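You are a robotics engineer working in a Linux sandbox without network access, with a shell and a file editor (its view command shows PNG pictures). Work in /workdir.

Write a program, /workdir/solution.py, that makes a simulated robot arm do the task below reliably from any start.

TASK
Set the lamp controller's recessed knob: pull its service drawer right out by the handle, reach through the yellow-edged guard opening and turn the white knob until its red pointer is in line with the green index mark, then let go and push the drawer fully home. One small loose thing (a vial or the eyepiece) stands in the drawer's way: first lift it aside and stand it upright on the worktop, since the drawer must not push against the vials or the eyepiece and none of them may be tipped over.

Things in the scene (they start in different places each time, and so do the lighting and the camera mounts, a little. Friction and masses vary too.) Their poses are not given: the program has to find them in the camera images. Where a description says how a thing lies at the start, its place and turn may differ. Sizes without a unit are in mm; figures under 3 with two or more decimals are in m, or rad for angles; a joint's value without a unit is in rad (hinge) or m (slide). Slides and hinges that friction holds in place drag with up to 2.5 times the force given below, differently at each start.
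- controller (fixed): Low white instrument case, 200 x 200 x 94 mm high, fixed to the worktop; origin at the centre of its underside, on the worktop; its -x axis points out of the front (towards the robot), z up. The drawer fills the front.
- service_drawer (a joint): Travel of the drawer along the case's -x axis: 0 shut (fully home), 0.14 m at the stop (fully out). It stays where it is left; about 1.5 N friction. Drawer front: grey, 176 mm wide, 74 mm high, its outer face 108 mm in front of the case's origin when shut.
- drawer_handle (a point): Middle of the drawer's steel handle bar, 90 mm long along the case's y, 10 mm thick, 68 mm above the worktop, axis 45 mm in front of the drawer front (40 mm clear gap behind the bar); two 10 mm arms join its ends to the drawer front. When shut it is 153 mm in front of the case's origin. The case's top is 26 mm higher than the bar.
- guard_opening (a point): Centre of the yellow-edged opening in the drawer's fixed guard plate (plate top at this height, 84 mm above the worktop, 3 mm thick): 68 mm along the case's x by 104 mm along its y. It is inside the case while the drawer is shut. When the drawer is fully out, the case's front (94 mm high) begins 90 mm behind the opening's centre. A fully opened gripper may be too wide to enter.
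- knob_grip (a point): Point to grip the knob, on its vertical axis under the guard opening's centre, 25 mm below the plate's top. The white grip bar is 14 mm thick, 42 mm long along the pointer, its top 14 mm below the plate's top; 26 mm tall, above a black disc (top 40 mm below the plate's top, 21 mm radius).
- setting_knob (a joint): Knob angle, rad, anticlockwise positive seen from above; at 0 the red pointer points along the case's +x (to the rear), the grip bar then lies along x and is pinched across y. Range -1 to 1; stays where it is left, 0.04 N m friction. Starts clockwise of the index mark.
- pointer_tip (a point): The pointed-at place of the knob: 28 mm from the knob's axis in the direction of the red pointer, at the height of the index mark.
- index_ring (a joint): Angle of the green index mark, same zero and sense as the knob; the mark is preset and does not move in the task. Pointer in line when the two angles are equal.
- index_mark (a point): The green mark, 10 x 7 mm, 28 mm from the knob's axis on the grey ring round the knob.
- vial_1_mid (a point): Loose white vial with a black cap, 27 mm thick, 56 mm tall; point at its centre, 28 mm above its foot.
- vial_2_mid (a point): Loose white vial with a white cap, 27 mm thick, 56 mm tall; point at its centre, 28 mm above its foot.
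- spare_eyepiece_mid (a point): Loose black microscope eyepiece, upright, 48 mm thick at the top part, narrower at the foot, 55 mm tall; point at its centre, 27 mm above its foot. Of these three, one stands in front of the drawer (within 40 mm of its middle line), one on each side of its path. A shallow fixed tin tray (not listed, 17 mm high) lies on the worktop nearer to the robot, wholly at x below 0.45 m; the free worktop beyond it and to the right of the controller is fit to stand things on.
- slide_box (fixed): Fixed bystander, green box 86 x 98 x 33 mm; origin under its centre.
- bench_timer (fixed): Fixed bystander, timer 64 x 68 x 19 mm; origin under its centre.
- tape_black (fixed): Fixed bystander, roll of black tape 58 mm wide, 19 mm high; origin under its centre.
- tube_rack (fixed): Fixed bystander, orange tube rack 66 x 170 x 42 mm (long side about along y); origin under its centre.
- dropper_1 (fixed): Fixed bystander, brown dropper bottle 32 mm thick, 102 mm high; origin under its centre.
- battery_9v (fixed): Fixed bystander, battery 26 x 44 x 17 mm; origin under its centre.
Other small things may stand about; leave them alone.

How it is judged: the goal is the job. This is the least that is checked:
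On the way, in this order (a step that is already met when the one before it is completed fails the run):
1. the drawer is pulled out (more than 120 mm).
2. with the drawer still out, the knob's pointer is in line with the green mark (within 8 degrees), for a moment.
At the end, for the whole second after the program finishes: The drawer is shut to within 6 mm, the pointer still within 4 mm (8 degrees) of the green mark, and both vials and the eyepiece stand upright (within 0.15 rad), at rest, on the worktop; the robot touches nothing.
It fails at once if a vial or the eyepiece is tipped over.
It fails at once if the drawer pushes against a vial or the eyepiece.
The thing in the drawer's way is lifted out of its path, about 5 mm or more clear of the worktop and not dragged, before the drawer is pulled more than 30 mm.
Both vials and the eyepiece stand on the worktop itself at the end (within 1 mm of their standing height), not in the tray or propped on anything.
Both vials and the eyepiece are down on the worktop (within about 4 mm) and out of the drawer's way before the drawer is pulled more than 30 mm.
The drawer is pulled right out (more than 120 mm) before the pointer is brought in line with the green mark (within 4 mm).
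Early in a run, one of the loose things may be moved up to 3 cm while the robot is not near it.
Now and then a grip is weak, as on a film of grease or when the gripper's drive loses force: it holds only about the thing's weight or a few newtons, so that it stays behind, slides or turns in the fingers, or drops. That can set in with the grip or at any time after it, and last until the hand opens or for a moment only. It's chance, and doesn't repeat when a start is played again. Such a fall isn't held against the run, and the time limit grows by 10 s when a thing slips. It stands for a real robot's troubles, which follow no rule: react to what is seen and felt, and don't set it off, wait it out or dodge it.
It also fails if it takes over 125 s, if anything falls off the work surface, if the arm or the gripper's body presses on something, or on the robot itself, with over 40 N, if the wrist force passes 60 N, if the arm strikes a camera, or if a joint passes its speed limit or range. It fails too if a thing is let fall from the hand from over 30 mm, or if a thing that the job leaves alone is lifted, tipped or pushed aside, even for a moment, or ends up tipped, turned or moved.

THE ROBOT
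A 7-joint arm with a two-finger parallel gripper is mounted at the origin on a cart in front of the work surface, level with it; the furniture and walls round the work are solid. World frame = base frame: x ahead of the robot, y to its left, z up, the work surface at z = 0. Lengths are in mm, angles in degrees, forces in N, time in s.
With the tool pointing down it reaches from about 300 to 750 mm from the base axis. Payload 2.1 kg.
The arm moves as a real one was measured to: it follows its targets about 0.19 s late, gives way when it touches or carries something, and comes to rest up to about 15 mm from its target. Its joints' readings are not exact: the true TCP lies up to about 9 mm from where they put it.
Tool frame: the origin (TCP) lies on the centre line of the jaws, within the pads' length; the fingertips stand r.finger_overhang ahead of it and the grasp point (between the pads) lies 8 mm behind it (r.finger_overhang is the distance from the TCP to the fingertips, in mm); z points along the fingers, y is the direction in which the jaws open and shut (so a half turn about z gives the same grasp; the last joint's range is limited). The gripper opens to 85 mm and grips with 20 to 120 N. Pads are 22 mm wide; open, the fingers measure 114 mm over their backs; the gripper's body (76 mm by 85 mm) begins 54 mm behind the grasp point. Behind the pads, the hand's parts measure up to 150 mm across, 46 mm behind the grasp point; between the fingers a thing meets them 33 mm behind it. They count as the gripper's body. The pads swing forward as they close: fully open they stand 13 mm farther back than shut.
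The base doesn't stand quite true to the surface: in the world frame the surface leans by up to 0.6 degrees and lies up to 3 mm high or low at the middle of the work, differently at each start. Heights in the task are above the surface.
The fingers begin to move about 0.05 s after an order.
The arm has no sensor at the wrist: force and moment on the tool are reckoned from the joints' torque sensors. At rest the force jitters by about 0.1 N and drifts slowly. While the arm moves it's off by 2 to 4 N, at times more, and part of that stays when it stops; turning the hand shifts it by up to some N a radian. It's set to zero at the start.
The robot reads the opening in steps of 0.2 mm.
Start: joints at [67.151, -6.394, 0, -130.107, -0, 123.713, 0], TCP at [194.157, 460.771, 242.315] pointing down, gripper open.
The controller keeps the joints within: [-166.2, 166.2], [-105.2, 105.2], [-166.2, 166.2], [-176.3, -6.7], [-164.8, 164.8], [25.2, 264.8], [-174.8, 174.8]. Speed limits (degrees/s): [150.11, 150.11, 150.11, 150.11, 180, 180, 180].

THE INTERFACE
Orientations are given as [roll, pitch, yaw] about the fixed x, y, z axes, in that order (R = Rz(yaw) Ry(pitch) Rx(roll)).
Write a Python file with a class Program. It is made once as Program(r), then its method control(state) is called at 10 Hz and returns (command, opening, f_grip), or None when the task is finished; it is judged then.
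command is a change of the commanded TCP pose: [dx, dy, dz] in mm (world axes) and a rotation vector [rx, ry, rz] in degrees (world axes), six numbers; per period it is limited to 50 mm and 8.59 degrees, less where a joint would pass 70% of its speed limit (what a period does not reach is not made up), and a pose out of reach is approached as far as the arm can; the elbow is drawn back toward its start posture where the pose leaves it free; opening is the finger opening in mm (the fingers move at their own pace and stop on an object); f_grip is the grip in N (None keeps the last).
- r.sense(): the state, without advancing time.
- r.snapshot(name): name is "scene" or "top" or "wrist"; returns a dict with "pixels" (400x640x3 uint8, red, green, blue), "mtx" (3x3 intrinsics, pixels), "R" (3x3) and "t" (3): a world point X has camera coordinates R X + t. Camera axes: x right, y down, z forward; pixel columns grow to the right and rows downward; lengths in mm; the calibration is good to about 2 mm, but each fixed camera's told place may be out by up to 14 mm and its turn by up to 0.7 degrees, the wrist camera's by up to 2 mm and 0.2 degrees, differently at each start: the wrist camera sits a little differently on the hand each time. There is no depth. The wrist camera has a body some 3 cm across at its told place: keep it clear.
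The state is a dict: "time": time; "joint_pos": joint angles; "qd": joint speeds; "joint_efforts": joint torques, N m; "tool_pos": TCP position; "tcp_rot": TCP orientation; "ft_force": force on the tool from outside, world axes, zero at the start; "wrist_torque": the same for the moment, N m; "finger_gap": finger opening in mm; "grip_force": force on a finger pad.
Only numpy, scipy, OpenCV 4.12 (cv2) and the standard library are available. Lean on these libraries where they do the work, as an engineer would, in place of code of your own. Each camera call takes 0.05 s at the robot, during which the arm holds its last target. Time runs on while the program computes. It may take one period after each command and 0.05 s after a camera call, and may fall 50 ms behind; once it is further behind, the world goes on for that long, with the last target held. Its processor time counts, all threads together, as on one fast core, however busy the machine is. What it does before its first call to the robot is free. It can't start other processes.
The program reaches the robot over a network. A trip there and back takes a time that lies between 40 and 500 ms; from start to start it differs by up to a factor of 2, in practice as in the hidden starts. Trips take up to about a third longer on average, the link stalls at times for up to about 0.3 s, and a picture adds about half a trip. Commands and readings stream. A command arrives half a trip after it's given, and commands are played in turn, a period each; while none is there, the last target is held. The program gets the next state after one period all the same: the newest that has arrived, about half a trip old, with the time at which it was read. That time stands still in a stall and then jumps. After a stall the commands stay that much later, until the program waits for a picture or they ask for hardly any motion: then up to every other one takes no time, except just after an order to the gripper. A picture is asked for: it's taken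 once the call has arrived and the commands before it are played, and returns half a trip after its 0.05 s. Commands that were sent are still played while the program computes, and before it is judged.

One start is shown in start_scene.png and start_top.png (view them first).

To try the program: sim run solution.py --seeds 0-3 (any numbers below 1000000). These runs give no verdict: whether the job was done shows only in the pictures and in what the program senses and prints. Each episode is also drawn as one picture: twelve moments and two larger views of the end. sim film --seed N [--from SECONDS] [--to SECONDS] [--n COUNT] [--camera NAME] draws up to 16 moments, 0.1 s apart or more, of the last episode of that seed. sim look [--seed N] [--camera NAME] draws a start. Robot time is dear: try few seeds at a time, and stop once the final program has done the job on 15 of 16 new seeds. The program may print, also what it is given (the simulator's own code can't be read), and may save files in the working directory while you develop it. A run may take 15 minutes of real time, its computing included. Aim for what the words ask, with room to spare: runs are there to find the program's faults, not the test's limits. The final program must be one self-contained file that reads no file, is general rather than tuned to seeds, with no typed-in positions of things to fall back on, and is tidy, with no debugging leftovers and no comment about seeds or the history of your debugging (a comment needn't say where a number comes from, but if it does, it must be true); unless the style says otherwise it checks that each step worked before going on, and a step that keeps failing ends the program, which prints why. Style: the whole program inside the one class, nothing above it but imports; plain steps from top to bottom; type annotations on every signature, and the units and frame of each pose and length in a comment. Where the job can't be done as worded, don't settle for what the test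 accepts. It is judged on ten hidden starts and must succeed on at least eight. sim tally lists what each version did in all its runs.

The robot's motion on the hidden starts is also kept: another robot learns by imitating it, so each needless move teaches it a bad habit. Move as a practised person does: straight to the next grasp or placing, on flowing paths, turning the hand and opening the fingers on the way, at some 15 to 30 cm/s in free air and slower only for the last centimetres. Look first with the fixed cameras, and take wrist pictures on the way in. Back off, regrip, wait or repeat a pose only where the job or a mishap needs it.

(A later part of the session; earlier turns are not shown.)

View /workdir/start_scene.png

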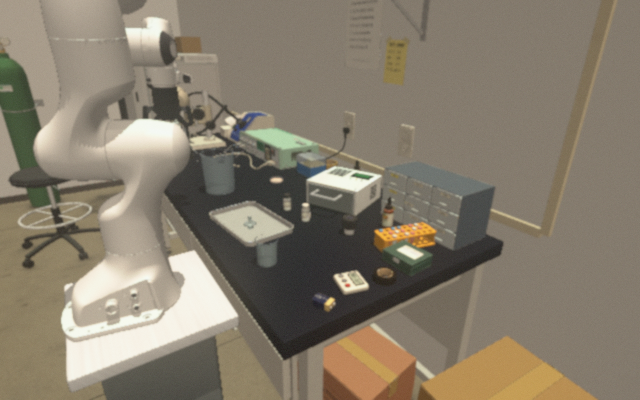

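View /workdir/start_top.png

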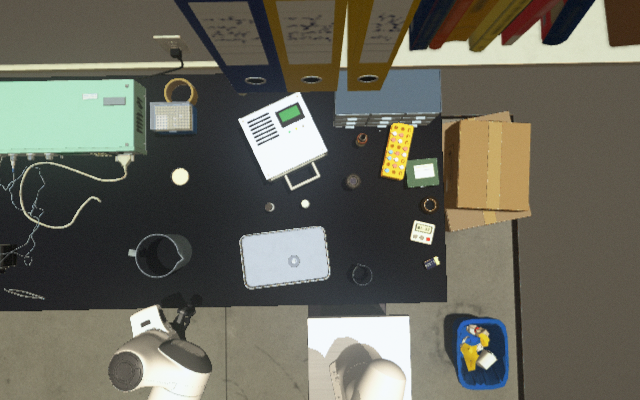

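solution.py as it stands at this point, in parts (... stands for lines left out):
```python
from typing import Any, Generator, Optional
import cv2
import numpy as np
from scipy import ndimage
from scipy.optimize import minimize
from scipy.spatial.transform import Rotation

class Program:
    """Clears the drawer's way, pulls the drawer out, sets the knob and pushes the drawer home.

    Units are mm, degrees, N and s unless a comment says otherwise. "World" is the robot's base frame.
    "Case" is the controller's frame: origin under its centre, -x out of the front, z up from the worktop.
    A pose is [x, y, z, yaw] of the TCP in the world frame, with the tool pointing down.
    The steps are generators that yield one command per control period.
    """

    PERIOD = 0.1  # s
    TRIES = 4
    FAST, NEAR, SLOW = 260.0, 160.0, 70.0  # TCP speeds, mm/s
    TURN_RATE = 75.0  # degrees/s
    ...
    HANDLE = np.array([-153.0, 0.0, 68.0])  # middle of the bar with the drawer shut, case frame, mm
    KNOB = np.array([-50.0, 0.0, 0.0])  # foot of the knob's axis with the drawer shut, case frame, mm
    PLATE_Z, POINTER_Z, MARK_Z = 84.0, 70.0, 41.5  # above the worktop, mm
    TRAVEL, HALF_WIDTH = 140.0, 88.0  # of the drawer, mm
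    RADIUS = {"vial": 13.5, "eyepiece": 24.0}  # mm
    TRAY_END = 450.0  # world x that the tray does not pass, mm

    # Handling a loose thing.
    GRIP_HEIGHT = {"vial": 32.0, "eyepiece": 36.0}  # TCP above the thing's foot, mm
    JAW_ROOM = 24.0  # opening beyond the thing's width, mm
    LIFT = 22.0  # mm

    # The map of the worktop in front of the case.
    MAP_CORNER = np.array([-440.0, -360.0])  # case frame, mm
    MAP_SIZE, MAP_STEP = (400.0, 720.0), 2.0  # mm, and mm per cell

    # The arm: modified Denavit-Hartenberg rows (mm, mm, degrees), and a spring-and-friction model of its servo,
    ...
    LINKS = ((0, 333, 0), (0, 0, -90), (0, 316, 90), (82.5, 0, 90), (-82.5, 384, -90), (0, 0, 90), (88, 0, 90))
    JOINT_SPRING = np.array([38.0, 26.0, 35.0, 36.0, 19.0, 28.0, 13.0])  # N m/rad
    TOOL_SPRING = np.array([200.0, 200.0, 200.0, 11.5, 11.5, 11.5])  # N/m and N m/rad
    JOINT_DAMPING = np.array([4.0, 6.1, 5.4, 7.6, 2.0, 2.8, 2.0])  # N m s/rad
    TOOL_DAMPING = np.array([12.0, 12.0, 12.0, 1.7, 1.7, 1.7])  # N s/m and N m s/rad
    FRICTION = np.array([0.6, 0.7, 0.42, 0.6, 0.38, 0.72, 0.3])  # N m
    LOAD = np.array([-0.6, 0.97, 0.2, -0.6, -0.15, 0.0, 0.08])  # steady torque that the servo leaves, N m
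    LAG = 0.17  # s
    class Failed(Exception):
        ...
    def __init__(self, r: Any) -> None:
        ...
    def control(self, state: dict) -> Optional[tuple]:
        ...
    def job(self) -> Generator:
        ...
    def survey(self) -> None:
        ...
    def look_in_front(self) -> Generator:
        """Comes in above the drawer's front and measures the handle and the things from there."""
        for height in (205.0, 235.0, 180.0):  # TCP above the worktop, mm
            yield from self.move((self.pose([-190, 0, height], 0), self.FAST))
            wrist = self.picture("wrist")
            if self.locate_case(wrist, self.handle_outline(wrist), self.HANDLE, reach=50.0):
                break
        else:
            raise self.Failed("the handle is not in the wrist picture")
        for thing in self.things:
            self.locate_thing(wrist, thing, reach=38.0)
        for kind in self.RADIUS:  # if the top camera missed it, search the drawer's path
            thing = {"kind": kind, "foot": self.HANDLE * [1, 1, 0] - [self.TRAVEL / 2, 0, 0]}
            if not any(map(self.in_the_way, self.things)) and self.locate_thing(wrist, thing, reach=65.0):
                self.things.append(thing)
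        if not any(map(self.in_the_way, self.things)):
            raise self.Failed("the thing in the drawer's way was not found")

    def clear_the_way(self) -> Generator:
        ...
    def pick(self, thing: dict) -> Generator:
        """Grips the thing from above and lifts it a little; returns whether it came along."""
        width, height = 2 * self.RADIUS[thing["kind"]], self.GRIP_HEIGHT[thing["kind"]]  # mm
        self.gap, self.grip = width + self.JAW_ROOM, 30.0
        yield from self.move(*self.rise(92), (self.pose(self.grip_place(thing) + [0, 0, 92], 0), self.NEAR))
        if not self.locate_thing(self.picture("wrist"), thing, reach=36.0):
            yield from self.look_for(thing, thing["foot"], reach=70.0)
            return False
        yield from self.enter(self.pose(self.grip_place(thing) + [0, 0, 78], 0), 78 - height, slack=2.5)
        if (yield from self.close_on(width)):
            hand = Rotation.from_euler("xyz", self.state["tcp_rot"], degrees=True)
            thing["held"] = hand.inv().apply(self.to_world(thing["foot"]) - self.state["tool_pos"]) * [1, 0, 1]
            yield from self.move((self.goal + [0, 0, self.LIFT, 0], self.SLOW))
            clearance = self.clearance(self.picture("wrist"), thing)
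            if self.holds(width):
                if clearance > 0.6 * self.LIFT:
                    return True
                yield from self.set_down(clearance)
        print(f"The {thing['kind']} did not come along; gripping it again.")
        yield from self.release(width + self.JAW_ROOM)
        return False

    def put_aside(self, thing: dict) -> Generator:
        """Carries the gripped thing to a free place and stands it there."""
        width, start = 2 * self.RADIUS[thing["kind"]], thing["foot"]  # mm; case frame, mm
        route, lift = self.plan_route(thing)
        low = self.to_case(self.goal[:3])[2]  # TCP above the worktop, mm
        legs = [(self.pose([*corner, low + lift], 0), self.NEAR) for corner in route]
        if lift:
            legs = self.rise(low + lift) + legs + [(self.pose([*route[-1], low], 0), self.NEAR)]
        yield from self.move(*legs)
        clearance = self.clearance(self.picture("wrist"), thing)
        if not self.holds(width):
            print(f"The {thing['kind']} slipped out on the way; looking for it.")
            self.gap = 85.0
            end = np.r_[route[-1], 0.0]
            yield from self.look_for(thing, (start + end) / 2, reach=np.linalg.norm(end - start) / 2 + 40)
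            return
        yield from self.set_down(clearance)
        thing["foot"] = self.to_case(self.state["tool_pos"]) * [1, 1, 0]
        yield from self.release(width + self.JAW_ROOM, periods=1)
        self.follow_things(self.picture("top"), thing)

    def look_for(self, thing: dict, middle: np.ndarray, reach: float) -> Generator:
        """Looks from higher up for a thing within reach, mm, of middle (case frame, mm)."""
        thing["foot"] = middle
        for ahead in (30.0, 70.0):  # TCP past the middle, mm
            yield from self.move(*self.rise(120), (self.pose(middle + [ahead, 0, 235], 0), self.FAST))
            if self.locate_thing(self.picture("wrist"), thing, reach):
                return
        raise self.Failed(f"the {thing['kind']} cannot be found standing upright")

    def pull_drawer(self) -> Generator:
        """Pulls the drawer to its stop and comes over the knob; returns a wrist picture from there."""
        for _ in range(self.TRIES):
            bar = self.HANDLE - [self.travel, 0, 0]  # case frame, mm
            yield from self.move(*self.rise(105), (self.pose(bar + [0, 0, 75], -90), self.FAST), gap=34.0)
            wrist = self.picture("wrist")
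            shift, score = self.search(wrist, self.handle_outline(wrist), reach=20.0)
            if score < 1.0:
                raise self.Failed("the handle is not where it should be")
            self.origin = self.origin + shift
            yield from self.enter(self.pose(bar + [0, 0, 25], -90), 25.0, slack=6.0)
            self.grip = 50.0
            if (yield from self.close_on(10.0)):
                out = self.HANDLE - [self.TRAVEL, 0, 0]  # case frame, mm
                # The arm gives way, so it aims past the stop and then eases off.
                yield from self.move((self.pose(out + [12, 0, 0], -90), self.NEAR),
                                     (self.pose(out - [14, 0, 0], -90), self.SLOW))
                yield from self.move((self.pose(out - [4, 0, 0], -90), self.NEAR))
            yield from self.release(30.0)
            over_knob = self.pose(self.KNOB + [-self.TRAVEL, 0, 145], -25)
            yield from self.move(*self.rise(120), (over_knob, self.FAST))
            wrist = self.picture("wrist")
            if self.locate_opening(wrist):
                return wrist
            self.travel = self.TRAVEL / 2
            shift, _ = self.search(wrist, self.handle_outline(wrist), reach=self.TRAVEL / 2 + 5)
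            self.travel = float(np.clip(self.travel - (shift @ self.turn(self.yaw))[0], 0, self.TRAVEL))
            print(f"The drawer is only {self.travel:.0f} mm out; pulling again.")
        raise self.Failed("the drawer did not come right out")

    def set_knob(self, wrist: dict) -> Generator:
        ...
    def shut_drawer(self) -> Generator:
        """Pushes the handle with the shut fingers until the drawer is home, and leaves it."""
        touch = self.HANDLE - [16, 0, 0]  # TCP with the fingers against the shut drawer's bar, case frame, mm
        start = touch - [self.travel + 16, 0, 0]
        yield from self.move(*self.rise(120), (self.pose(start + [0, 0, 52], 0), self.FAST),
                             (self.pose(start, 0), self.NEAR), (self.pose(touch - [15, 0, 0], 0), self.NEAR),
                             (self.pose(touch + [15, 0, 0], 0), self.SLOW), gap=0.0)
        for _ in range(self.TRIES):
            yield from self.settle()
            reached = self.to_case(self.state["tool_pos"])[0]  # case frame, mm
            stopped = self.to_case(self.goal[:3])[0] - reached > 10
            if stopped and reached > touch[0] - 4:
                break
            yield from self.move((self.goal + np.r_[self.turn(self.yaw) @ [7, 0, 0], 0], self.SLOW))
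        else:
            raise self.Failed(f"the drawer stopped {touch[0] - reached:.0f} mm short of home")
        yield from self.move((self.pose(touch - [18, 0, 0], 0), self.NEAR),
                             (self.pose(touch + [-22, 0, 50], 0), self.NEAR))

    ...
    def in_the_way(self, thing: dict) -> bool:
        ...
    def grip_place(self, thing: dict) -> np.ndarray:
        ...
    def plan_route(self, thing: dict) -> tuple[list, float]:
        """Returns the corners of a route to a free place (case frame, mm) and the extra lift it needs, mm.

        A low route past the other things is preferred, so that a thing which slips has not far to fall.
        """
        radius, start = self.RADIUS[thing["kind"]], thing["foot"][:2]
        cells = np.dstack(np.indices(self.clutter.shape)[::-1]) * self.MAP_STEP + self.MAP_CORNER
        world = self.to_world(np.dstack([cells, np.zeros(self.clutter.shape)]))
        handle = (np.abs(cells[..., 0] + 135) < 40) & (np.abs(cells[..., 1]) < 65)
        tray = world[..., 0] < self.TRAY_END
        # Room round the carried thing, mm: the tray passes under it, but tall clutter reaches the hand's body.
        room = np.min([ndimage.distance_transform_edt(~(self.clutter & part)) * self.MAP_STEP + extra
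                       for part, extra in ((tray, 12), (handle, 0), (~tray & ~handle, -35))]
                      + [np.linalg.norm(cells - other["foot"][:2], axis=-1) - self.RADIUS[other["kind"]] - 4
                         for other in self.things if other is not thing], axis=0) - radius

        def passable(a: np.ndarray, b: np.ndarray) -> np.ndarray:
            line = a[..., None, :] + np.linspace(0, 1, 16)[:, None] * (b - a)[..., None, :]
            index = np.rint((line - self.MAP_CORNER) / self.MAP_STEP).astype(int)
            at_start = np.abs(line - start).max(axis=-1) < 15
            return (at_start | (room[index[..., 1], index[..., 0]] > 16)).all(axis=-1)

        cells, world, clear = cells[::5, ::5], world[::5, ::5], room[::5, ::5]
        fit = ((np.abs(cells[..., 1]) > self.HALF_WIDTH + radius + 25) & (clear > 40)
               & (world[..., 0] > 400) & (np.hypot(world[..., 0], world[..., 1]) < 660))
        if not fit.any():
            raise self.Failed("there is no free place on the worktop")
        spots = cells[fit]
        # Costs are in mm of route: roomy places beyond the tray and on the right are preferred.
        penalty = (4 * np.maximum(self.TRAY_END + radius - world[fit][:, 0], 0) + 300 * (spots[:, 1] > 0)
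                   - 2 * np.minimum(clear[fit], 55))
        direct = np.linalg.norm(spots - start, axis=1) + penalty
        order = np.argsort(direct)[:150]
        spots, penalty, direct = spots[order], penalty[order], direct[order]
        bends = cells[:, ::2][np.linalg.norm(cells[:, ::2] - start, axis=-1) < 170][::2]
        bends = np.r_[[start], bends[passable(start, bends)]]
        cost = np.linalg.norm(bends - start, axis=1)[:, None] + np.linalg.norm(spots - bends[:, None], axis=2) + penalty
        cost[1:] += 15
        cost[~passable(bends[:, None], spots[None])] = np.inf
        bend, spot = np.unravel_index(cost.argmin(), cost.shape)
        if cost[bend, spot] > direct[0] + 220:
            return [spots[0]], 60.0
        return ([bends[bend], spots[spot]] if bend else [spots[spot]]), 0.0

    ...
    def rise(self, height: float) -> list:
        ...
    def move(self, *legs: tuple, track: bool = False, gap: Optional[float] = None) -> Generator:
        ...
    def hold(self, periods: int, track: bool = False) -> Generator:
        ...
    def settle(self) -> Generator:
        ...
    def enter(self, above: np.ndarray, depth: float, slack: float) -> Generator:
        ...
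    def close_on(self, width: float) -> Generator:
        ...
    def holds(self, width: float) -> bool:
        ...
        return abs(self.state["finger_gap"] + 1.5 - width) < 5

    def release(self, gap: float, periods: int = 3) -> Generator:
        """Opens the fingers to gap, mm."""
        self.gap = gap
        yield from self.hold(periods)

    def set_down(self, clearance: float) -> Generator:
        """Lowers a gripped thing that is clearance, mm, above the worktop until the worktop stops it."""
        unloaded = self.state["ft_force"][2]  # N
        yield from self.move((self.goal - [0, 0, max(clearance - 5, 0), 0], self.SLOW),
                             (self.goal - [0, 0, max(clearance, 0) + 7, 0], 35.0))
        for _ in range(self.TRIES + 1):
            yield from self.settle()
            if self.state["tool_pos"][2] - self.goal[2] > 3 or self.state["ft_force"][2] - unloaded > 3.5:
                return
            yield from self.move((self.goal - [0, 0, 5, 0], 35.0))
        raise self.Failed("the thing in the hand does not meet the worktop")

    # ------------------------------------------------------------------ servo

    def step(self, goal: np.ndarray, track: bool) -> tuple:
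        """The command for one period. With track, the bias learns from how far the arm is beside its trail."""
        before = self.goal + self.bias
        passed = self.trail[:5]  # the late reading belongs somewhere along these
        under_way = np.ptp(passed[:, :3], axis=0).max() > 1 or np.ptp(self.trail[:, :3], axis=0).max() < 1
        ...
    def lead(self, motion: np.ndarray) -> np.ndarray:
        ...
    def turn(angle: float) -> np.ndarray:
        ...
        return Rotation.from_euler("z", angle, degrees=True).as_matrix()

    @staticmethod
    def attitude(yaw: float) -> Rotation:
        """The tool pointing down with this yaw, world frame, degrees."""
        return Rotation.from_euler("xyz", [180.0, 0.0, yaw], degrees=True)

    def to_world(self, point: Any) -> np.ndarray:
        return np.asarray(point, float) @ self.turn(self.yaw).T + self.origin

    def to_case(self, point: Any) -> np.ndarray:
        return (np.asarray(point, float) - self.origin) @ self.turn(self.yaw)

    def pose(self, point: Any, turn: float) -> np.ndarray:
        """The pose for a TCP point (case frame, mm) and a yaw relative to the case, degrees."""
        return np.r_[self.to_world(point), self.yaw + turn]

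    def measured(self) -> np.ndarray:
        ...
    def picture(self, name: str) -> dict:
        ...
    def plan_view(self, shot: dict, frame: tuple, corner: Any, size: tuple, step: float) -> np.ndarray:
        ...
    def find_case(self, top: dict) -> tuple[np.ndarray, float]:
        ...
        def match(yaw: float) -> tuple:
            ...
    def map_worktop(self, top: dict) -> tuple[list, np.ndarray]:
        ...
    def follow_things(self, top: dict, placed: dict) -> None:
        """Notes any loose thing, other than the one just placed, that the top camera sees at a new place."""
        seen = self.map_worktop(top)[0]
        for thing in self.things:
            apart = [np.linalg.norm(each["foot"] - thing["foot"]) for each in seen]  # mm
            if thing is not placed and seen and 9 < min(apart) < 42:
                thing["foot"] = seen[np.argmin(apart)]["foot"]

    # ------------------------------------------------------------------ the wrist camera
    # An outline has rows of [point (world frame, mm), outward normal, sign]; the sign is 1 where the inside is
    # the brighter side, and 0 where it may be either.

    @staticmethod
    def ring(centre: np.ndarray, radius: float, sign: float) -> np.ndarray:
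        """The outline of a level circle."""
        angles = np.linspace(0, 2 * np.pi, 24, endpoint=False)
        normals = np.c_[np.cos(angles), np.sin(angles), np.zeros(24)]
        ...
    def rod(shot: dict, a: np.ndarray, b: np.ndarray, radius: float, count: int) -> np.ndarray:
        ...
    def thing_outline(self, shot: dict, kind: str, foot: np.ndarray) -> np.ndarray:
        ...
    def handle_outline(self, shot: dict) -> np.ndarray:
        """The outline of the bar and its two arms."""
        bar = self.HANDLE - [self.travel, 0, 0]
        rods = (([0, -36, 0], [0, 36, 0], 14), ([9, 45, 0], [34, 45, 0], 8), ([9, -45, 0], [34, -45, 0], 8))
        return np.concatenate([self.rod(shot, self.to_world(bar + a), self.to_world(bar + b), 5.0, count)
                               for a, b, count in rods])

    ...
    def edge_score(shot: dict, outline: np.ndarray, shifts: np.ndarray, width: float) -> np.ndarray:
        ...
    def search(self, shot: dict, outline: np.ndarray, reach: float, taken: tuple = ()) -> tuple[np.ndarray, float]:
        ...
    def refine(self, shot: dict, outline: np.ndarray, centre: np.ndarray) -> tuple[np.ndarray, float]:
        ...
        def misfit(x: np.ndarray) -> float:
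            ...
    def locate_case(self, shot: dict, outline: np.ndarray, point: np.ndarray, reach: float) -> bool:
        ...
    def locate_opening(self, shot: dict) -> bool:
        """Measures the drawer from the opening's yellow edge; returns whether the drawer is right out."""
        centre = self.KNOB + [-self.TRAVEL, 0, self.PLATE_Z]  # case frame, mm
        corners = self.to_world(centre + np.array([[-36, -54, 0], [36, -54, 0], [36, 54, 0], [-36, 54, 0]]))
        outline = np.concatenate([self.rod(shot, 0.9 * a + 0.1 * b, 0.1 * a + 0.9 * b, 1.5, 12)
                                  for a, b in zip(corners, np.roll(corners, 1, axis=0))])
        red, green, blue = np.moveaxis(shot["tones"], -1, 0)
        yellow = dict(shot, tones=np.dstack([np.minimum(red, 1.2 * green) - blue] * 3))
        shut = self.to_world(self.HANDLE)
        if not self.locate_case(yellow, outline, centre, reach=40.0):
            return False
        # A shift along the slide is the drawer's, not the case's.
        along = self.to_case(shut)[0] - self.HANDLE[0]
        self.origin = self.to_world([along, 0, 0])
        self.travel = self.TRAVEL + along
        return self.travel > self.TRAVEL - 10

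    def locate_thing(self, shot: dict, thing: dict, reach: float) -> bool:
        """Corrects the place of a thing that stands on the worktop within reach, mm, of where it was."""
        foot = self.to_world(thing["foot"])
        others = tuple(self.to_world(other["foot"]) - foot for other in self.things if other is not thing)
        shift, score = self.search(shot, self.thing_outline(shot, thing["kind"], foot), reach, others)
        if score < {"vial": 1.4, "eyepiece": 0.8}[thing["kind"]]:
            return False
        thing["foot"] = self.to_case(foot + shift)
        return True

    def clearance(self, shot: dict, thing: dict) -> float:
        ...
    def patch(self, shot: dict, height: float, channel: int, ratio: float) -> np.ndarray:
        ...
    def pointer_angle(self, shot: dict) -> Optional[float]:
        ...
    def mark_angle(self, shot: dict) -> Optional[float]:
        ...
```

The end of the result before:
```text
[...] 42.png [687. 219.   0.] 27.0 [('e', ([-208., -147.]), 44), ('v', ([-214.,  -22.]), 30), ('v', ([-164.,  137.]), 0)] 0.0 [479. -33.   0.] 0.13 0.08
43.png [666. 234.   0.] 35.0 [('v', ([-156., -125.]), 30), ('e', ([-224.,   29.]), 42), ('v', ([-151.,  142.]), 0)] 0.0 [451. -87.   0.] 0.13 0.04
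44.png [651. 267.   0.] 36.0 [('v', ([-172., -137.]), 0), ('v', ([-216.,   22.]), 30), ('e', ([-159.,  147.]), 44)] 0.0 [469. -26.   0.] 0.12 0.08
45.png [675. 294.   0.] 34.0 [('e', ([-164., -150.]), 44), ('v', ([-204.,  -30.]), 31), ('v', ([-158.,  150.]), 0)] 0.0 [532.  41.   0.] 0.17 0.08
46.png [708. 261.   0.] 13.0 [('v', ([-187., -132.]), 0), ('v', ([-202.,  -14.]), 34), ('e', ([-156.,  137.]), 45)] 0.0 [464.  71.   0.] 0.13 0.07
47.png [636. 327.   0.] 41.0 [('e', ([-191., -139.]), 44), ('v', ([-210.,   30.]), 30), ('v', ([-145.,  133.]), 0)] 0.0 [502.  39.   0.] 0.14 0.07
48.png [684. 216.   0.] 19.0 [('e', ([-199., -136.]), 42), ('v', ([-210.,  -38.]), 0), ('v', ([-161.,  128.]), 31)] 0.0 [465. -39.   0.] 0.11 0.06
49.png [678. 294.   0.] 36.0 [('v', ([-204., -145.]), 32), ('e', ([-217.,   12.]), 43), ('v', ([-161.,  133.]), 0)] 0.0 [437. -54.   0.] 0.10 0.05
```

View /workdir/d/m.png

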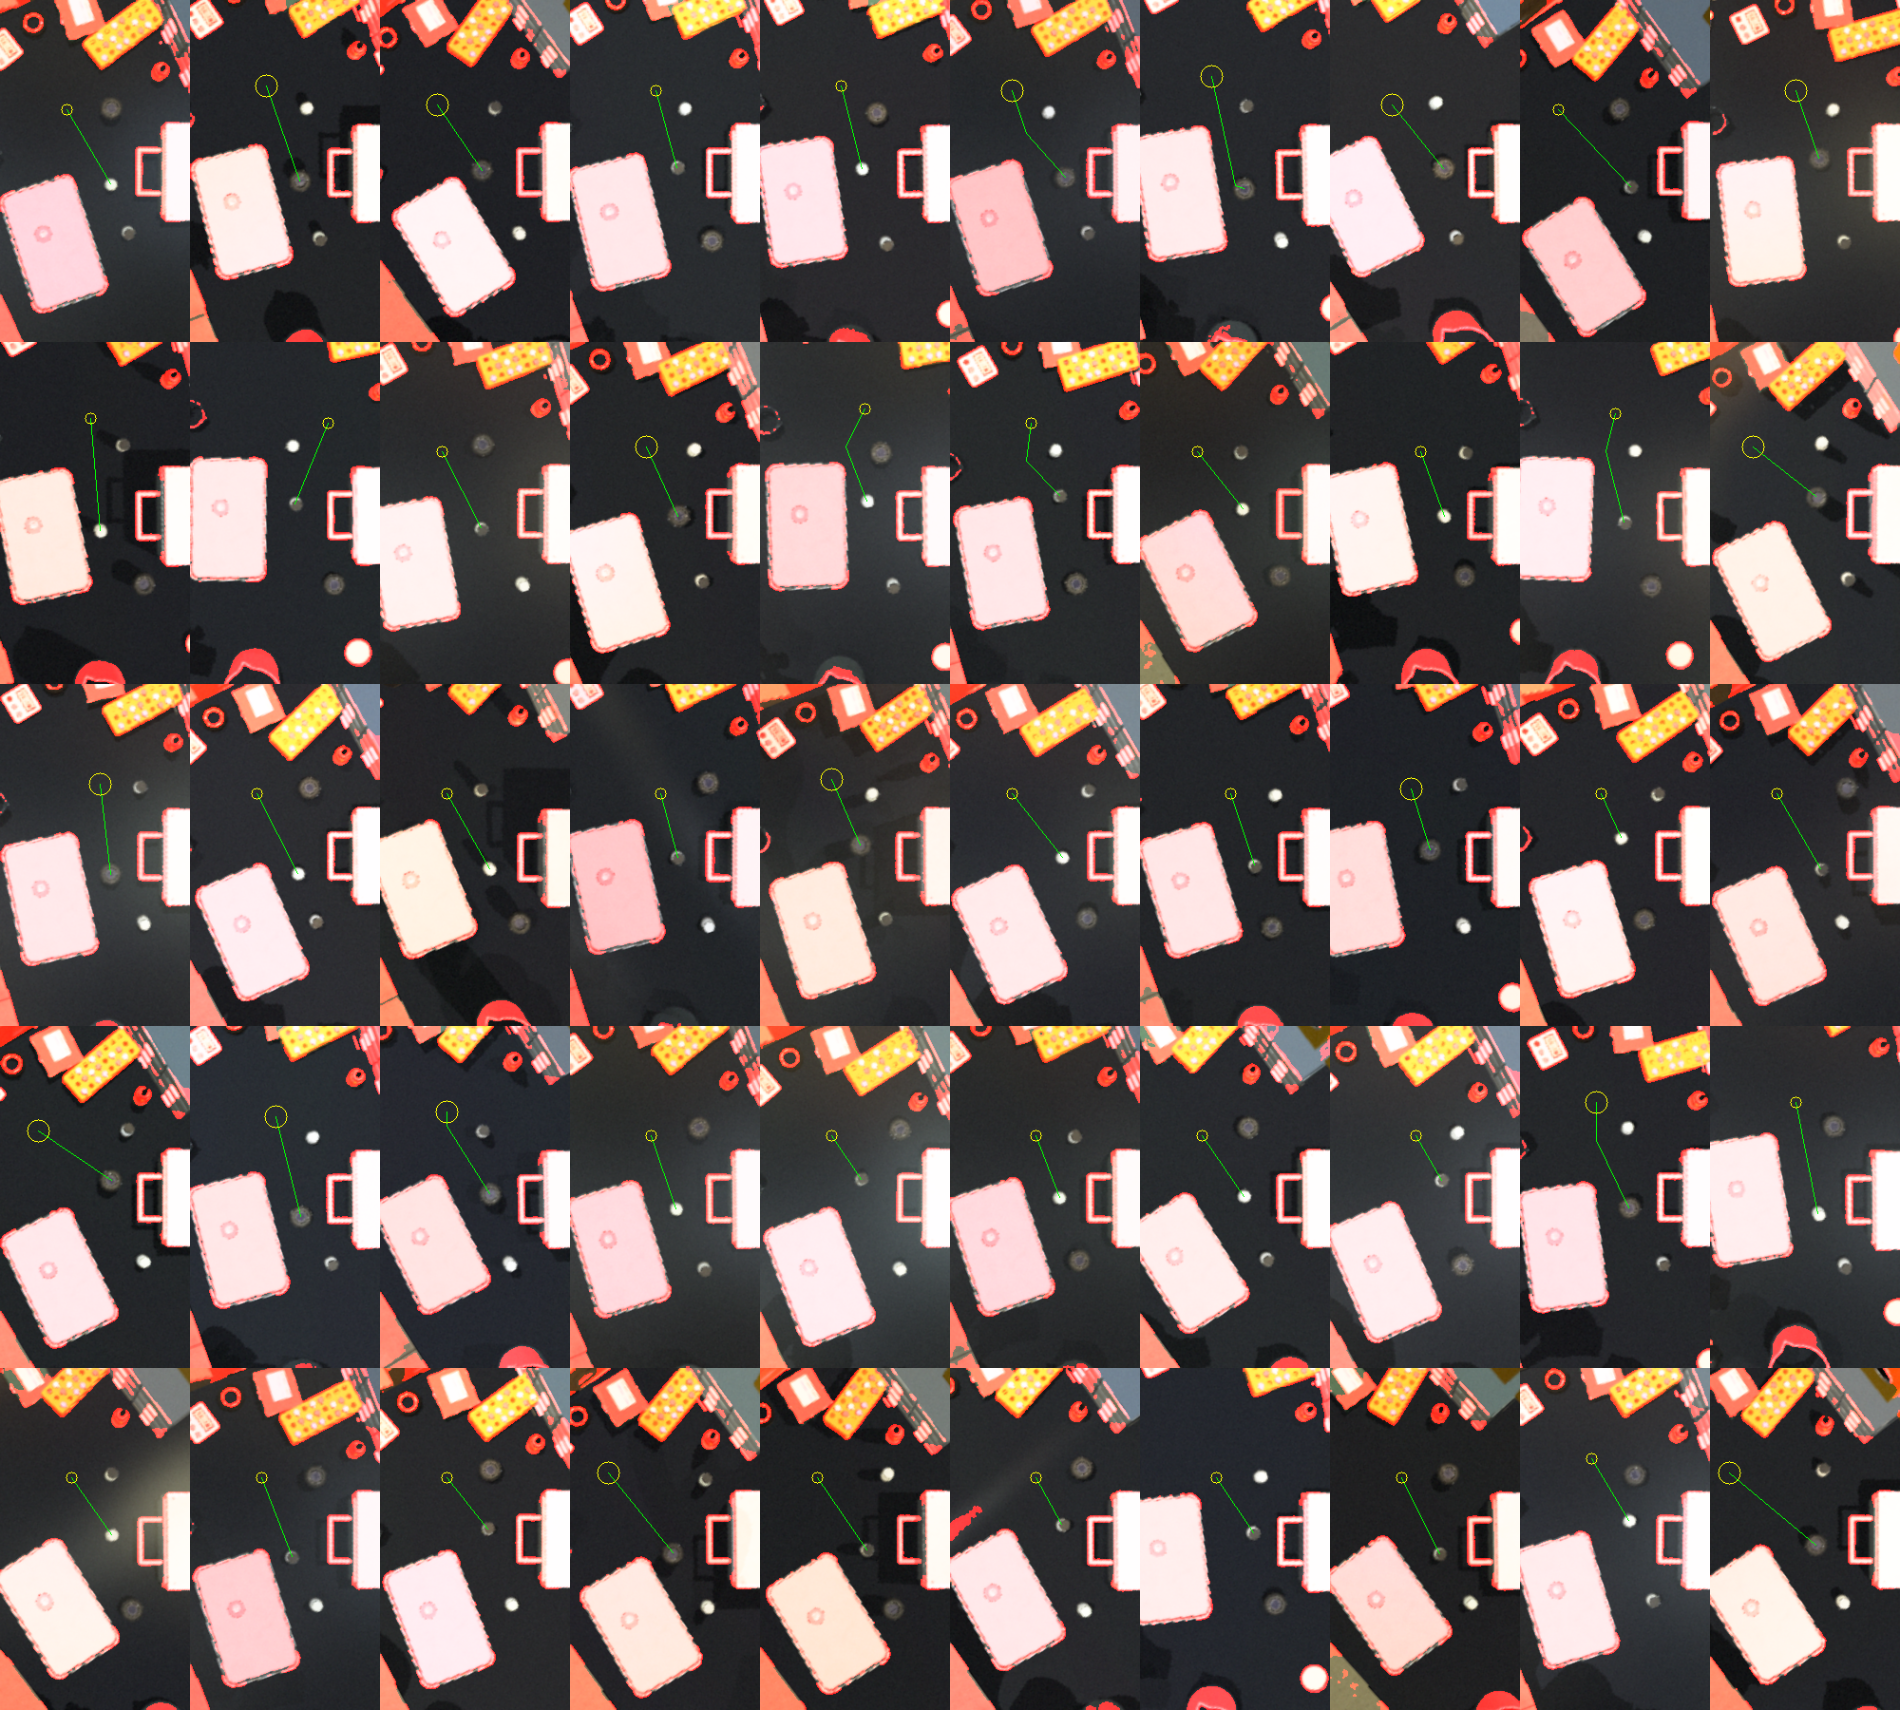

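```bash
cd /workdir; python3 - <<'E'
s=open('solution.py').read()
def sub(a,b):
    global s
    assert a in s,a
    s=s.replace(a,b)
sub("(tray, 12)","(tray, 8)")
sub('''        for thing in self.things:
            self.locate_thing(wrist, thing, reach=38.0)
''','''        # The fingers may hide a thing at the side, but one in the middle has to show.
        self.things = [thing for thing in self.things
                       if self.locate_thing(wrist, thing, reach=38.0) or abs(thing["foot"][1]) > self.HALF_WIDTH]
''')
open('solution.py','w').write(s)
E
cat > fault.py <<'E'


Dev = Program
class Program(Dev):
    n={}
    def count(s,k): s.n[k]=s.n.get(k,0)+1; return s.n[k]
    def close_on(s,w):
        k=s.count(('c',w))
        if k==1 and w!=10:
            s.gap=w+1.5 if w>20 else 24.; s.note('FAULT loose',w); yield from s.hold(9); return True
        o=yield from super().close_on(w)
        if w==10 and k==1: s.TRAVEL=70.; s.note('FAULT short pull')
        return o
    def release(s,*a,**k):
        s.TRAVEL=140.; yield from super().release(*a,**k)
    def put_aside(s,t):
        first=s.count('p')==1
        for i,c in enumerate(super().put_aside(t)):
            if first and i==4: s.note('FAULT drop'); s.gap=85.
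            if first and i==10: s.gap=0.
            yield c
E
cat solution.py tail.py fault.py > dev.py; sim run dev.py --seeds 41-42
```

```text
seed 41: ran (16.48 s, 0.14 s of it while the program computed)
  peaks (forces smoothed over 0.04 s; joint_speed as a share of its limit): {'wrist_N': 1.6, 'joint_speed': 0.16}
  printed:
      3.4 search locate_case [ 11.4 -22.1   0. ] 2.46
      3.4 refine [-2.5  0.4  5.1] 0.3
      3.4 search locate_thing [ 0.1 -2.6  0. ] 2.25
      3.4 search locate_thing [-2.7  1.1  0. ] 2.10
      3.4 search locate_thing [-5.4 -2.4  0. ] 1.50
      3.4 yaw 37 [('vial', array([-208.9, -145.6])), ('vial', array([-210.3,  -11.7])), ('eyepiece', array([-171. ,  143.4]))]
      5.0 search locate_thing [-1.   1.3  0. ] 2.26
      6.1 FAULT loose 27.0
      8.2 foot -6.9865247009181815
      9.4 settled [-211.5   -8.7   47.6] [-0.1  1.7  0.6] [-0.  -0.6  0.8]
     10.7 settled [-211.6   -8.7   43.1] [-0.3  1.7  1.1] [-0.9 -0.2  1.1]
     11.9 settled [-211.8   -8.7   38. ] [-0.5  1.7  1. ] [-1.1 -0.9  0.9]
     13.2 settled [-212.1   -8.7   33. ] [-0.7  1.7  1. ] [-1.6 -1.  -0.3]
     14.4 settled [-212.4   -8.7   28. ] [-1.1  1.8  1. ] [-1.4 -0.2  0.9]
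    Stopped: the thing in the hand does not meet the worktop.
    d/r_2206674.pkl travel 0.0
seed 42: ran (17.82 s, 0.17 s of it while the program computed)
  peaks (forces smoothed over 0.04 s; joint_speed as a share of its limit): {'wrist_N': 1.42, 'joint_speed': 0.19}
  printed:
      3.7 search locate_case [ 6.5 -3.1  0. ] 2.28
      3.7 refine [-2.8  0.3  5.7] 1.2
      3.7 search locate_thing [-4.7  3.3  0. ] 1.58
      3.7 search locate_thing [-1.1  3.5  0. ] 2.30
      3.7 search locate_thing [-0.5 -0.2  0. ] 2.37
      3.7 yaw 23 [('eyepiece', array([-182.7, -133.7])), ('vial', array([-232.1,   38.5])), ('vial', array([-179.5,  139.8]))]
      5.5 search locate_thing [-0.2  2.7  0. ] 2.30
      6.6 FAULT loose 27.0
      9.0 foot -7.241011467808562
     10.2 settled [-232.9   42.8   47.8] [-0.6  1.6  0.8] [ 0.7 -2.   0.3]
     11.5 settled [-233.    42.7   43.2] [-0.7  1.5  1.2] [-0.3 -2.   0.5]
     13.0 settled [-233.2   42.7   38.1] [-0.9  1.5  1.1] [ 0.9 -2.2  1.1]
     14.4 settled [-233.5   42.6   33.1] [-1.2  1.4  1.1] [ 1.1 -2.8  2. ]
     15.6 settled [-233.9   42.6   28.1] [-1.6  1.4  1.1] [-0.2 -1.9  0.6]
    Stopped: the thing in the hand does not meet the worktop.
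    d/r_2206719.pkl travel 0.0
seed 41 drawn, picture: /workdir/pics/film_13_41.png
seed 42 drawn, picture: /workdir/pics/film_13_42.png
2 run
```

```bash
cd /workdir; python3 - <<'E'
s=open('solution.py').read()
i=s.index("    def set_down"); j=s.index("    # ------------------------------------------------------------------ servo")
s=s[:i]+'''    def set_down(self, clearance: float) -> Generator:
        """Lowers a gripped thing that is clearance, mm, above the worktop until it stands."""
        if clearance < 1:
            return
        unloaded = self.state["ft_force"][2]  # N
        yield from self.move((self.goal - [0, 0, max(clearance - 5, 0), 0], self.SLOW),
                             (self.goal - [0, 0, clearance + 7, 0], 35.0))
        yield from self.settle()
        if self.state["tool_pos"][2] - self.goal[2] < 3 and self.state["ft_force"][2] - unloaded < 3.5:
            # No touch is felt: either it is not quite down, or it slides up in a weak grip. One more step covers both.
            yield from self.move((self.goal - [0, 0, 5, 0], 35.0))
            yield from self.hold(2)

'''+s[j:]
open('solution.py','w').write(s)
E
cat solution.py tail.py fault.py > dev.py; sim run dev.py --seeds 41-42
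```

```text
seed 41: ran (52.0 s, 0.17 s of it while the program computed)
  peaks (forces smoothed over 0.04 s; joint_speed as a share of its limit): {'wrist_N': 12.08, 'joint_speed': 0.51}
  printed:
      3.3 search locate_case [ 11.4 -22.1   0. ] 2.47
      3.3 refine [-2.6  0.4  5. ] 0.5
      3.3 search locate_thing [-0. -2.  0.] 2.24
      3.3 search locate_thing [-2.7  1.1  0. ] 2.10
      3.3 search locate_thing [-5.1 -2.7  0. ] 1.52
      3.3 yaw 37 [('vial', array([-209., -145.])), ('vial', array([-210.3,  -11.7])), ('eyepiece', array([-170.7,  143.1]))]
      4.8 search locate_thing [-1.   1.3  0. ] 2.26
      5.9 FAULT loose 27.0
      8.0 foot -7.110848585666027
    The vial did not come along; gripping it again.
      9.2 search locate_thing [-0.4  0.8  0. ] 2.29
     10.9 closed True 25.253999999999998 29.650331813609228 [-1.1 -0.4  0.1] [-0.5 -1.5  0.1]
     12.1 foot 20.857510860805377
     12.5 FAULT drop
     13.9 foot 16.844281591472807
    The vial slipped out on the way; looking for it.
     15.4 search locate_thing [27.8 26.8  0. ] 2.16
     17.3 search locate_thing [0.8 3.  0. ] 2.24
     19.0 closed True 25.253999999999998 29.64410641172435 [0.2 1.8 0.3] [-0.2 -0.   0.4]
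     20.2 foot 20.738219386659168
     21.8 foot 20.738726957184326
     23.4 settled [-301.1 -132.9   33.3] [-1.1 -2.9  7. ] [-1.5  0.1  3.5]
     23.9 after [array([-209., -145.]), array([-301.1, -132.9]), array([-170.7,  143.1])]
     26.3 search pull_drawer [0.1 1.4 0. ] 2.30
     27.9 closed True 7.866 53.21117162704468 [-1.3 -2.8 -0.3] [-1.3 -1.7  3.8]
     27.9 FAULT short pull
     31.6 search locate_case [40.7  0.5  0. ] 1.03
     31.6 search pull_drawer [-7.8  0.7  0. ] 2.68
    The drawer is only 78 mm out; pulling again.
     33.4 search pull_drawer [0.4 1.2 0. ] 2.56
     35.0 closed True 7.866 53.176483511924744 [-0.4 -0.2 -0.2] [-1.7 -1.9  2.5]
     38.6 search locate_case [-1.1 -0.1  0. ] 2.33
     38.6 refine [-0.5  0.   1.1] -0.0
     38.6 pointer -18.7 mark 16.138463810846716 travel 141.6
     39.8 FAULT loose 14.0
     42.4 pointer -8.0 mark None travel 141.6
    The pointer is not at the mark; gripping the knob again.
     43.6 closed True 12.626999999999999 43.97780241910368 [ 0.7  0.7 -0.1] [-2.3 -1.5 -0.5]
     45.1 pointer 15.1 mark None travel 141.6
    The pointer is at 15.1 degrees, the mark at 16.1.
     48.5 settled [-169.    -3.4   67.4] [-15.   -3.4  -0.6] [-9.1 -2.2  0.8]
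    Done: the knob is set and the drawer is home.
     49.4 END
     50.6 search job [-0.4  0.8  0. ] 2.59
    d/r_2208582.pkl travel 0.0
seed 42: ran (56.18 s, 0.29 s of it while the program computed)
  peaks (forces smoothed over 0.04 s; joint_speed as a share of its limit): {'wrist_N': 14.96, 'joint_speed': 0.51}
  printed:
      3.7 search locate_case [ 6.5 -3.1  0. ] 2.28
      3.7 refine [-2.9  0.3  5.6] 1.2
      3.7 search locate_thing [-4.7  3.3  0. ] 1.58
      3.7 search locate_thing [-1.1  3.5  0. ] 2.31
      3.7 search locate_thing [0. 0. 0.] 2.37
      3.7 yaw 23 [('eyepiece', array([-182.7, -133.7])), ('vial', array([-232.1,   38.5])), ('vial', array([-179.,  140.]))]
      5.5 search locate_thing [-0.2  2.7  0. ] 2.31
      6.6 FAULT loose 27.0
      9.0 foot -7.238851369318255
    The vial did not come along; gripping it again.
     10.3 search locate_thing [-0.8 -0.9  0. ] 2.24
     12.1 closed True 25.253999999999998 29.739956809789874 [-1.1 -0.8  0.2] [ 0.1 -2.   1.6]
     13.5 foot 20.80317343787202
     13.8 FAULT drop
     15.5 foot 27.78695065414169
    The vial slipped out on the way; looking for it.
     17.3 search locate_thing [20.5 40.4  0. ] 1.90
     19.3 search locate_thing [1.2 3.8 0. ] 2.34
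     21.0 closed True 25.253999999999998 29.622171095816157 [-0.6  1.1  0.5] [ 1.1 -1.2  0.2]
     22.3 foot 20.546705773511576
     24.2 foot 20.538911952277317
     25.6 settled [-302.2 -130.5   31.6] [-2.2 -0.5  5.2] [-0.3 -1.5  2.8]
     26.3 after [array([-182.7, -133.7]), array([-302.2, -130.5]), array([-179.,  140.])]
     28.8 search pull_drawer [-1.8  0.8  0. ] 2.25
     30.6 closed True 7.866 52.95360267162323 [-1.2 -2.9 -0.6] [-2.7  0.1  0.9]
     30.6 FAULT short pull
     34.5 search locate_case [39.   0.7  0. ] 1.05
     34.5 search pull_drawer [-8.  1.  0.] 2.33
    The drawer is only 78 mm out; pulling again.
     36.2 search pull_drawer [-0.5  1.9  0. ] 2.42
     38.0 closed True 7.866 53.38323533535004 [-0.6 -0.6 -0. ] [-1.5 -1.5  3.2]
     41.7 search locate_case [ 0.6 -0.7  0. ] 2.17
     41.7 refine [-0.1 -0.   0.8] -0.3
     41.7 pointer -31.1 mark 39.91706394820043 travel 139.6
     42.9 FAULT loose 14.0
     46.1 pointer 15.8 mark None travel 139.6
    The pointer is not at the mark; gripping the knob again.
     47.4 closed True 12.626999999999999 44.01591718196869 [1.5 1.8 1.7] [-0.2 -2.4 -2.7]
     49.1 pointer 38.8 mark None travel 139.6
    The pointer is at 38.8 degrees, the mark at 39.9.
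     52.5 settled [-167.6   -4.1   68. ] [-13.6  -4.1  -0. ] [-6.2 -3.8  1. ]
    Done: the knob is set and the drawer is home.
     53.4 END
     54.7 search job [-1.1  0.5  0. ] 2.47
    d/r_2208686.pkl travel 0.0
seed 41 drawn, picture: /workdir/pics/film_15_41.png
seed 42 drawn, picture: /workdir/pics/film_15_42.png
2 run
```

```bash
cd /workdir; python3 - <<'E'
s=open('solution.py').read()
def sub(a,b):
    global s
    assert a in s,a
    s=s.replace(a,b)
sub('''        if not self.holds(width):
            print(f"The {thing['kind']} slipped out on the way; looking for it.")
            self.gap = 85.0
            end = np.r_[route[-1], 0.0]
''','''        if self.state["finger_gap"] < 8:  # a thing that has only slid down is still held, by its top
            print(f"The {thing['kind']} slipped out on the way; looking for it.")
            yield from self.release(width + self.JAW_ROOM)
            end = np.r_[route[-1], 0.0]  # case frame, mm
''')
sub("(self.pose(middle + [ahead, 0, 235], 0), self.FAST))","(self.pose(middle + [ahead, 0, 235], 0), self.FAST), gap=85.0)")
sub('''        self.follow_things(self.picture("top"), thing)
''','''        self.follow_things(self.picture("top"), thing)
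        print(f"The {thing['kind']} was carried {clearance:.0f} mm clear of the worktop and stands aside.")
''')
sub('''            if self.locate_opening(wrist):
''','''            if self.locate_opening(wrist):
                print(f"The drawer is {self.travel:.0f} mm out.")
''')
sub('{"vial": 32.0,','{"vial": 30.0,'); sub("LIFT = 22.0","LIFT = 20.0")
sub("start = touch - [self.travel + 16, 0, 0]","start = touch - [self.travel + 16, 0, 0]  # TCP just in front of the open drawer's bar, case frame, mm")
sub("over_knob = self.pose(self.KNOB + [-self.TRAVEL, 0, 145], -25)","over_knob = self.pose(self.KNOB + [-self.TRAVEL, 0, 145], -25)  # turned clockwise, as the knob starts")
sub('''    The steps are generators''','''    Points given to pose() and all offsets beside them are in mm in the case frame.
    The steps are generators''')
sub('''        radius, start = self.RADIUS[thing["kind"]], thing["foot"][:2]
        cells = np.dstack(np.indices(self.clutter.shape)[::-1]) * self.MAP_STEP + self.MAP_CORNER
''','''        radius, start = self.RADIUS[thing["kind"]], thing["foot"][:2]  # mm; case frame, mm
        cells = np.dstack(np.indices(self.clutter.shape)[::-1]) * self.MAP_STEP + self.MAP_CORNER  # case frame, mm
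''')
sub('''        shut = self.to_world(self.HANDLE)
''','''        shut = self.to_world(self.HANDLE)  # world frame, mm
''')
sub('''        foot = self.to_world(thing["foot"])
''','''        foot = self.to_world(thing["foot"])  # world frame, mm
''')
sub('''    def to_world(self, point: Any) -> np.ndarray:
''','''    def to_world(self, point: Any) -> np.ndarray:
        """Case frame to world frame, mm."""
''')
sub('''    def to_case(self, point: Any) -> np.ndarray:
''','''    def to_case(self, point: Any) -> np.ndarray:
        """World frame to case frame, mm."""
''')
sub("# An outline has rows of [point (world frame, mm), outward normal, sign]; the sign is 1 where the inside is\n    # the brighter side, and 0 where it may be either.","# An outline has rows of [point (world frame, mm), outward normal, sign]; the sign is 1 where the inside is\n    # the brighter side, and 0 where it may be either. Centres, ends and radii are in mm in the world frame too.")
sub('''        bar = self.HANDLE - [self.travel, 0, 0]
        rods''','''        bar = self.HANDLE - [self.travel, 0, 0]  # case frame, mm
        rods''')
sub('''thing["held"] = hand.inv()''','''# Its foot in the tool frame, mm; the pads have centred it.
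            thing["held"] = hand.inv()''')
open('solution.py','w').write(s)
E
awk 'length>120{print FILENAME": "FNR}' solution.py; sim run solution.py --seeds 100-103
```

```text
seed 100: ran (29.87 s)
  peaks (forces smoothed over 0.04 s; joint_speed as a share of its limit): {'wrist_N': 10.99, 'joint_speed': 0.53}
  printed:
    The vial was carried 17 mm clear of the worktop and stands aside.
    The drawer is 139 mm out.
    The pointer is at 22.2 degrees, the mark at 23.4.
    Done: the knob is set and the drawer is home.
seed 101: ran (28.87 s)
  peaks (forces smoothed over 0.04 s; joint_speed as a share of its limit): {'wrist_N': 13.7, 'joint_speed': 0.5}
  printed:
    The eyepiece was carried 17 mm clear of the worktop and stands aside.
    The drawer is 140 mm out.
    The pointer is at 11.6 degrees, the mark at 12.7.
    Done: the knob is set and the drawer is home.
seed 102: ran (27.66 s)
  peaks (forces smoothed over 0.04 s; joint_speed as a share of its limit): {'wrist_N': 13.33, 'joint_speed': 0.48}
  printed:
    The eyepiece was carried 18 mm clear of the worktop and stands aside.
    The drawer is 141 mm out.
    The pointer is at 13.2 degrees, the mark at 13.9.
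    Done: the knob is set and the drawer is home.
seed 103: ran (28.98 s, 0.07 s of it while the program computed)
  peaks (forces smoothed over 0.04 s; joint_speed as a share of its limit): {'wrist_N': 12.28, 'joint_speed': 0.51}
  printed:
    The vial was carried 20 mm clear of the worktop and stands aside.
    The drawer is 140 mm out.
    The pointer is at 20.6 degrees, the mark at 22.0.
    Done: the knob is set and the drawer is home.
seed 100 drawn, picture: /workdir/pics/film_19_100.png
seed 101 drawn, picture: /workdir/pics/film_19_101.png
seed 102 drawn, picture: /workdir/pics/film_19_102.png
seed 103 drawn, picture: /workdir/pics/film_19_103.png
4 run
```

View /workdir/pics/film_19_101.png

```bash
cd /workdir; sim run solution.py --seeds 104-109
```

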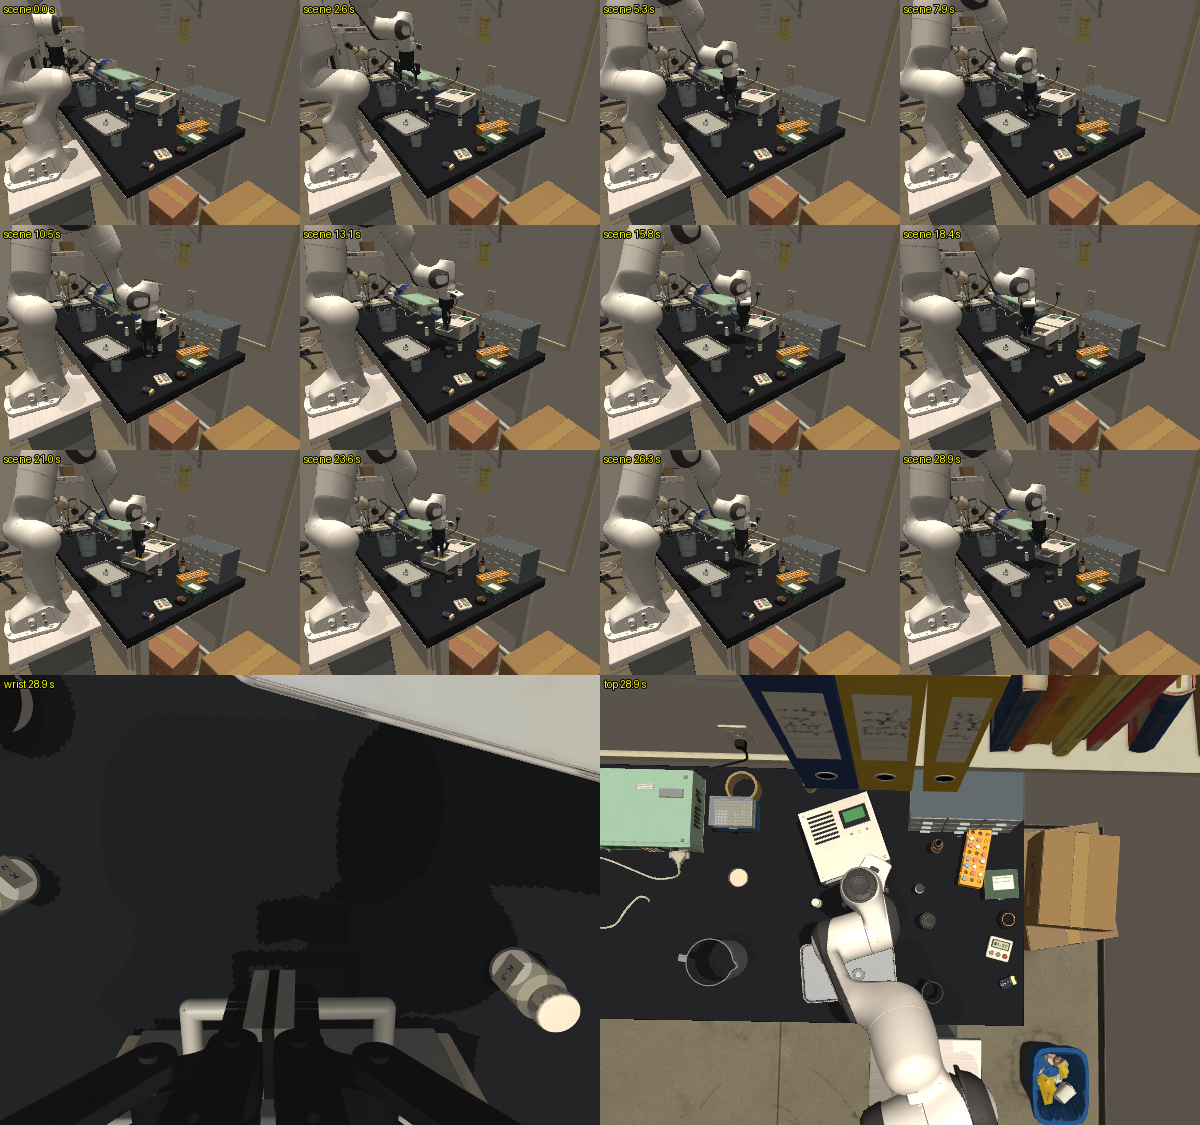

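```text
seed 104: ran (30.28 s)
  peaks (forces smoothed over 0.04 s; joint_speed as a share of its limit): {'wrist_N': 12.64, 'joint_speed': 0.49}
  printed:
    The eyepiece was carried 18 mm clear of the worktop and stands aside.
    The drawer is 139 mm out.
    The pointer is at 31.0 degrees, the mark at 32.1.
    Done: the knob is set and the drawer is home.
seed 105: ran (28.27 s)
  peaks (forces smoothed over 0.04 s; joint_speed as a share of its limit): {'wrist_N': 9.8, 'joint_speed': 0.51}
  printed:
    The vial was carried 17 mm clear of the worktop and stands aside.
    The drawer is 141 mm out.
    The pointer is at 33.7 degrees, the mark at 34.7.
    Done: the knob is set and the drawer is home.
seed 106: ran (29.37 s)
  peaks (forces smoothed over 0.04 s; joint_speed as a share of its limit): {'wrist_N': 13.78, 'joint_speed': 0.49}
  printed:
    The eyepiece was carried 18 mm clear of the worktop and stands aside.
    The drawer is 140 mm out.
    The pointer is at 22.4 degrees, the mark at 23.7.
    Done: the knob is set and the drawer is home.
seed 107: ran (29.24 s)
  peaks (forces smoothed over 0.04 s; joint_speed as a share of its limit): {'wrist_N': 12.33, 'joint_speed': 0.51}
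  printed:
    The vial was carried 18 mm clear of the worktop and stands aside.
    The drawer is 140 mm out.
    The pointer is at 26.6 degrees, the mark at 27.3.
    Done: the knob is set and the drawer is home.
seed 108: ran (28.21 s)
  peaks (forces smoothed over 0.04 s; joint_speed as a share of its limit): {'wrist_N': 13.14, 'joint_speed': 0.5}
  printed:
    The vial was carried 17 mm clear of the worktop and stands aside.
    The drawer is 139 mm out.
    The pointer is at 36.3 degrees, the mark at 37.2.
    Done: the knob is set and the drawer is home.
seed 109: ran (29.69 s)
  peaks (forces smoothed over 0.04 s; joint_speed as a share of its limit): {'wrist_N': 11.33, 'joint_speed': 0.49}
  printed:
    The vial was carried 18 mm clear of the worktop and stands aside.
    The drawer is 142 mm out.
    The pointer is at 29.2 degrees, the mark at 30.0.
    Done: the knob is set and the drawer is home.
seed 104 drawn, picture: /workdir/pics/film_25_104.png
seed 105 drawn, picture: /workdir/pics/film_25_105.png
seed 106 drawn, picture: /workdir/pics/film_25_106.png
seed 107 drawn, picture: /workdir/pics/film_25_107.png
seed 108 drawn, picture: /workdir/pics/film_25_108.png
seed 109 drawn, picture: /workdir/pics/film_25_109.png
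6 run
```

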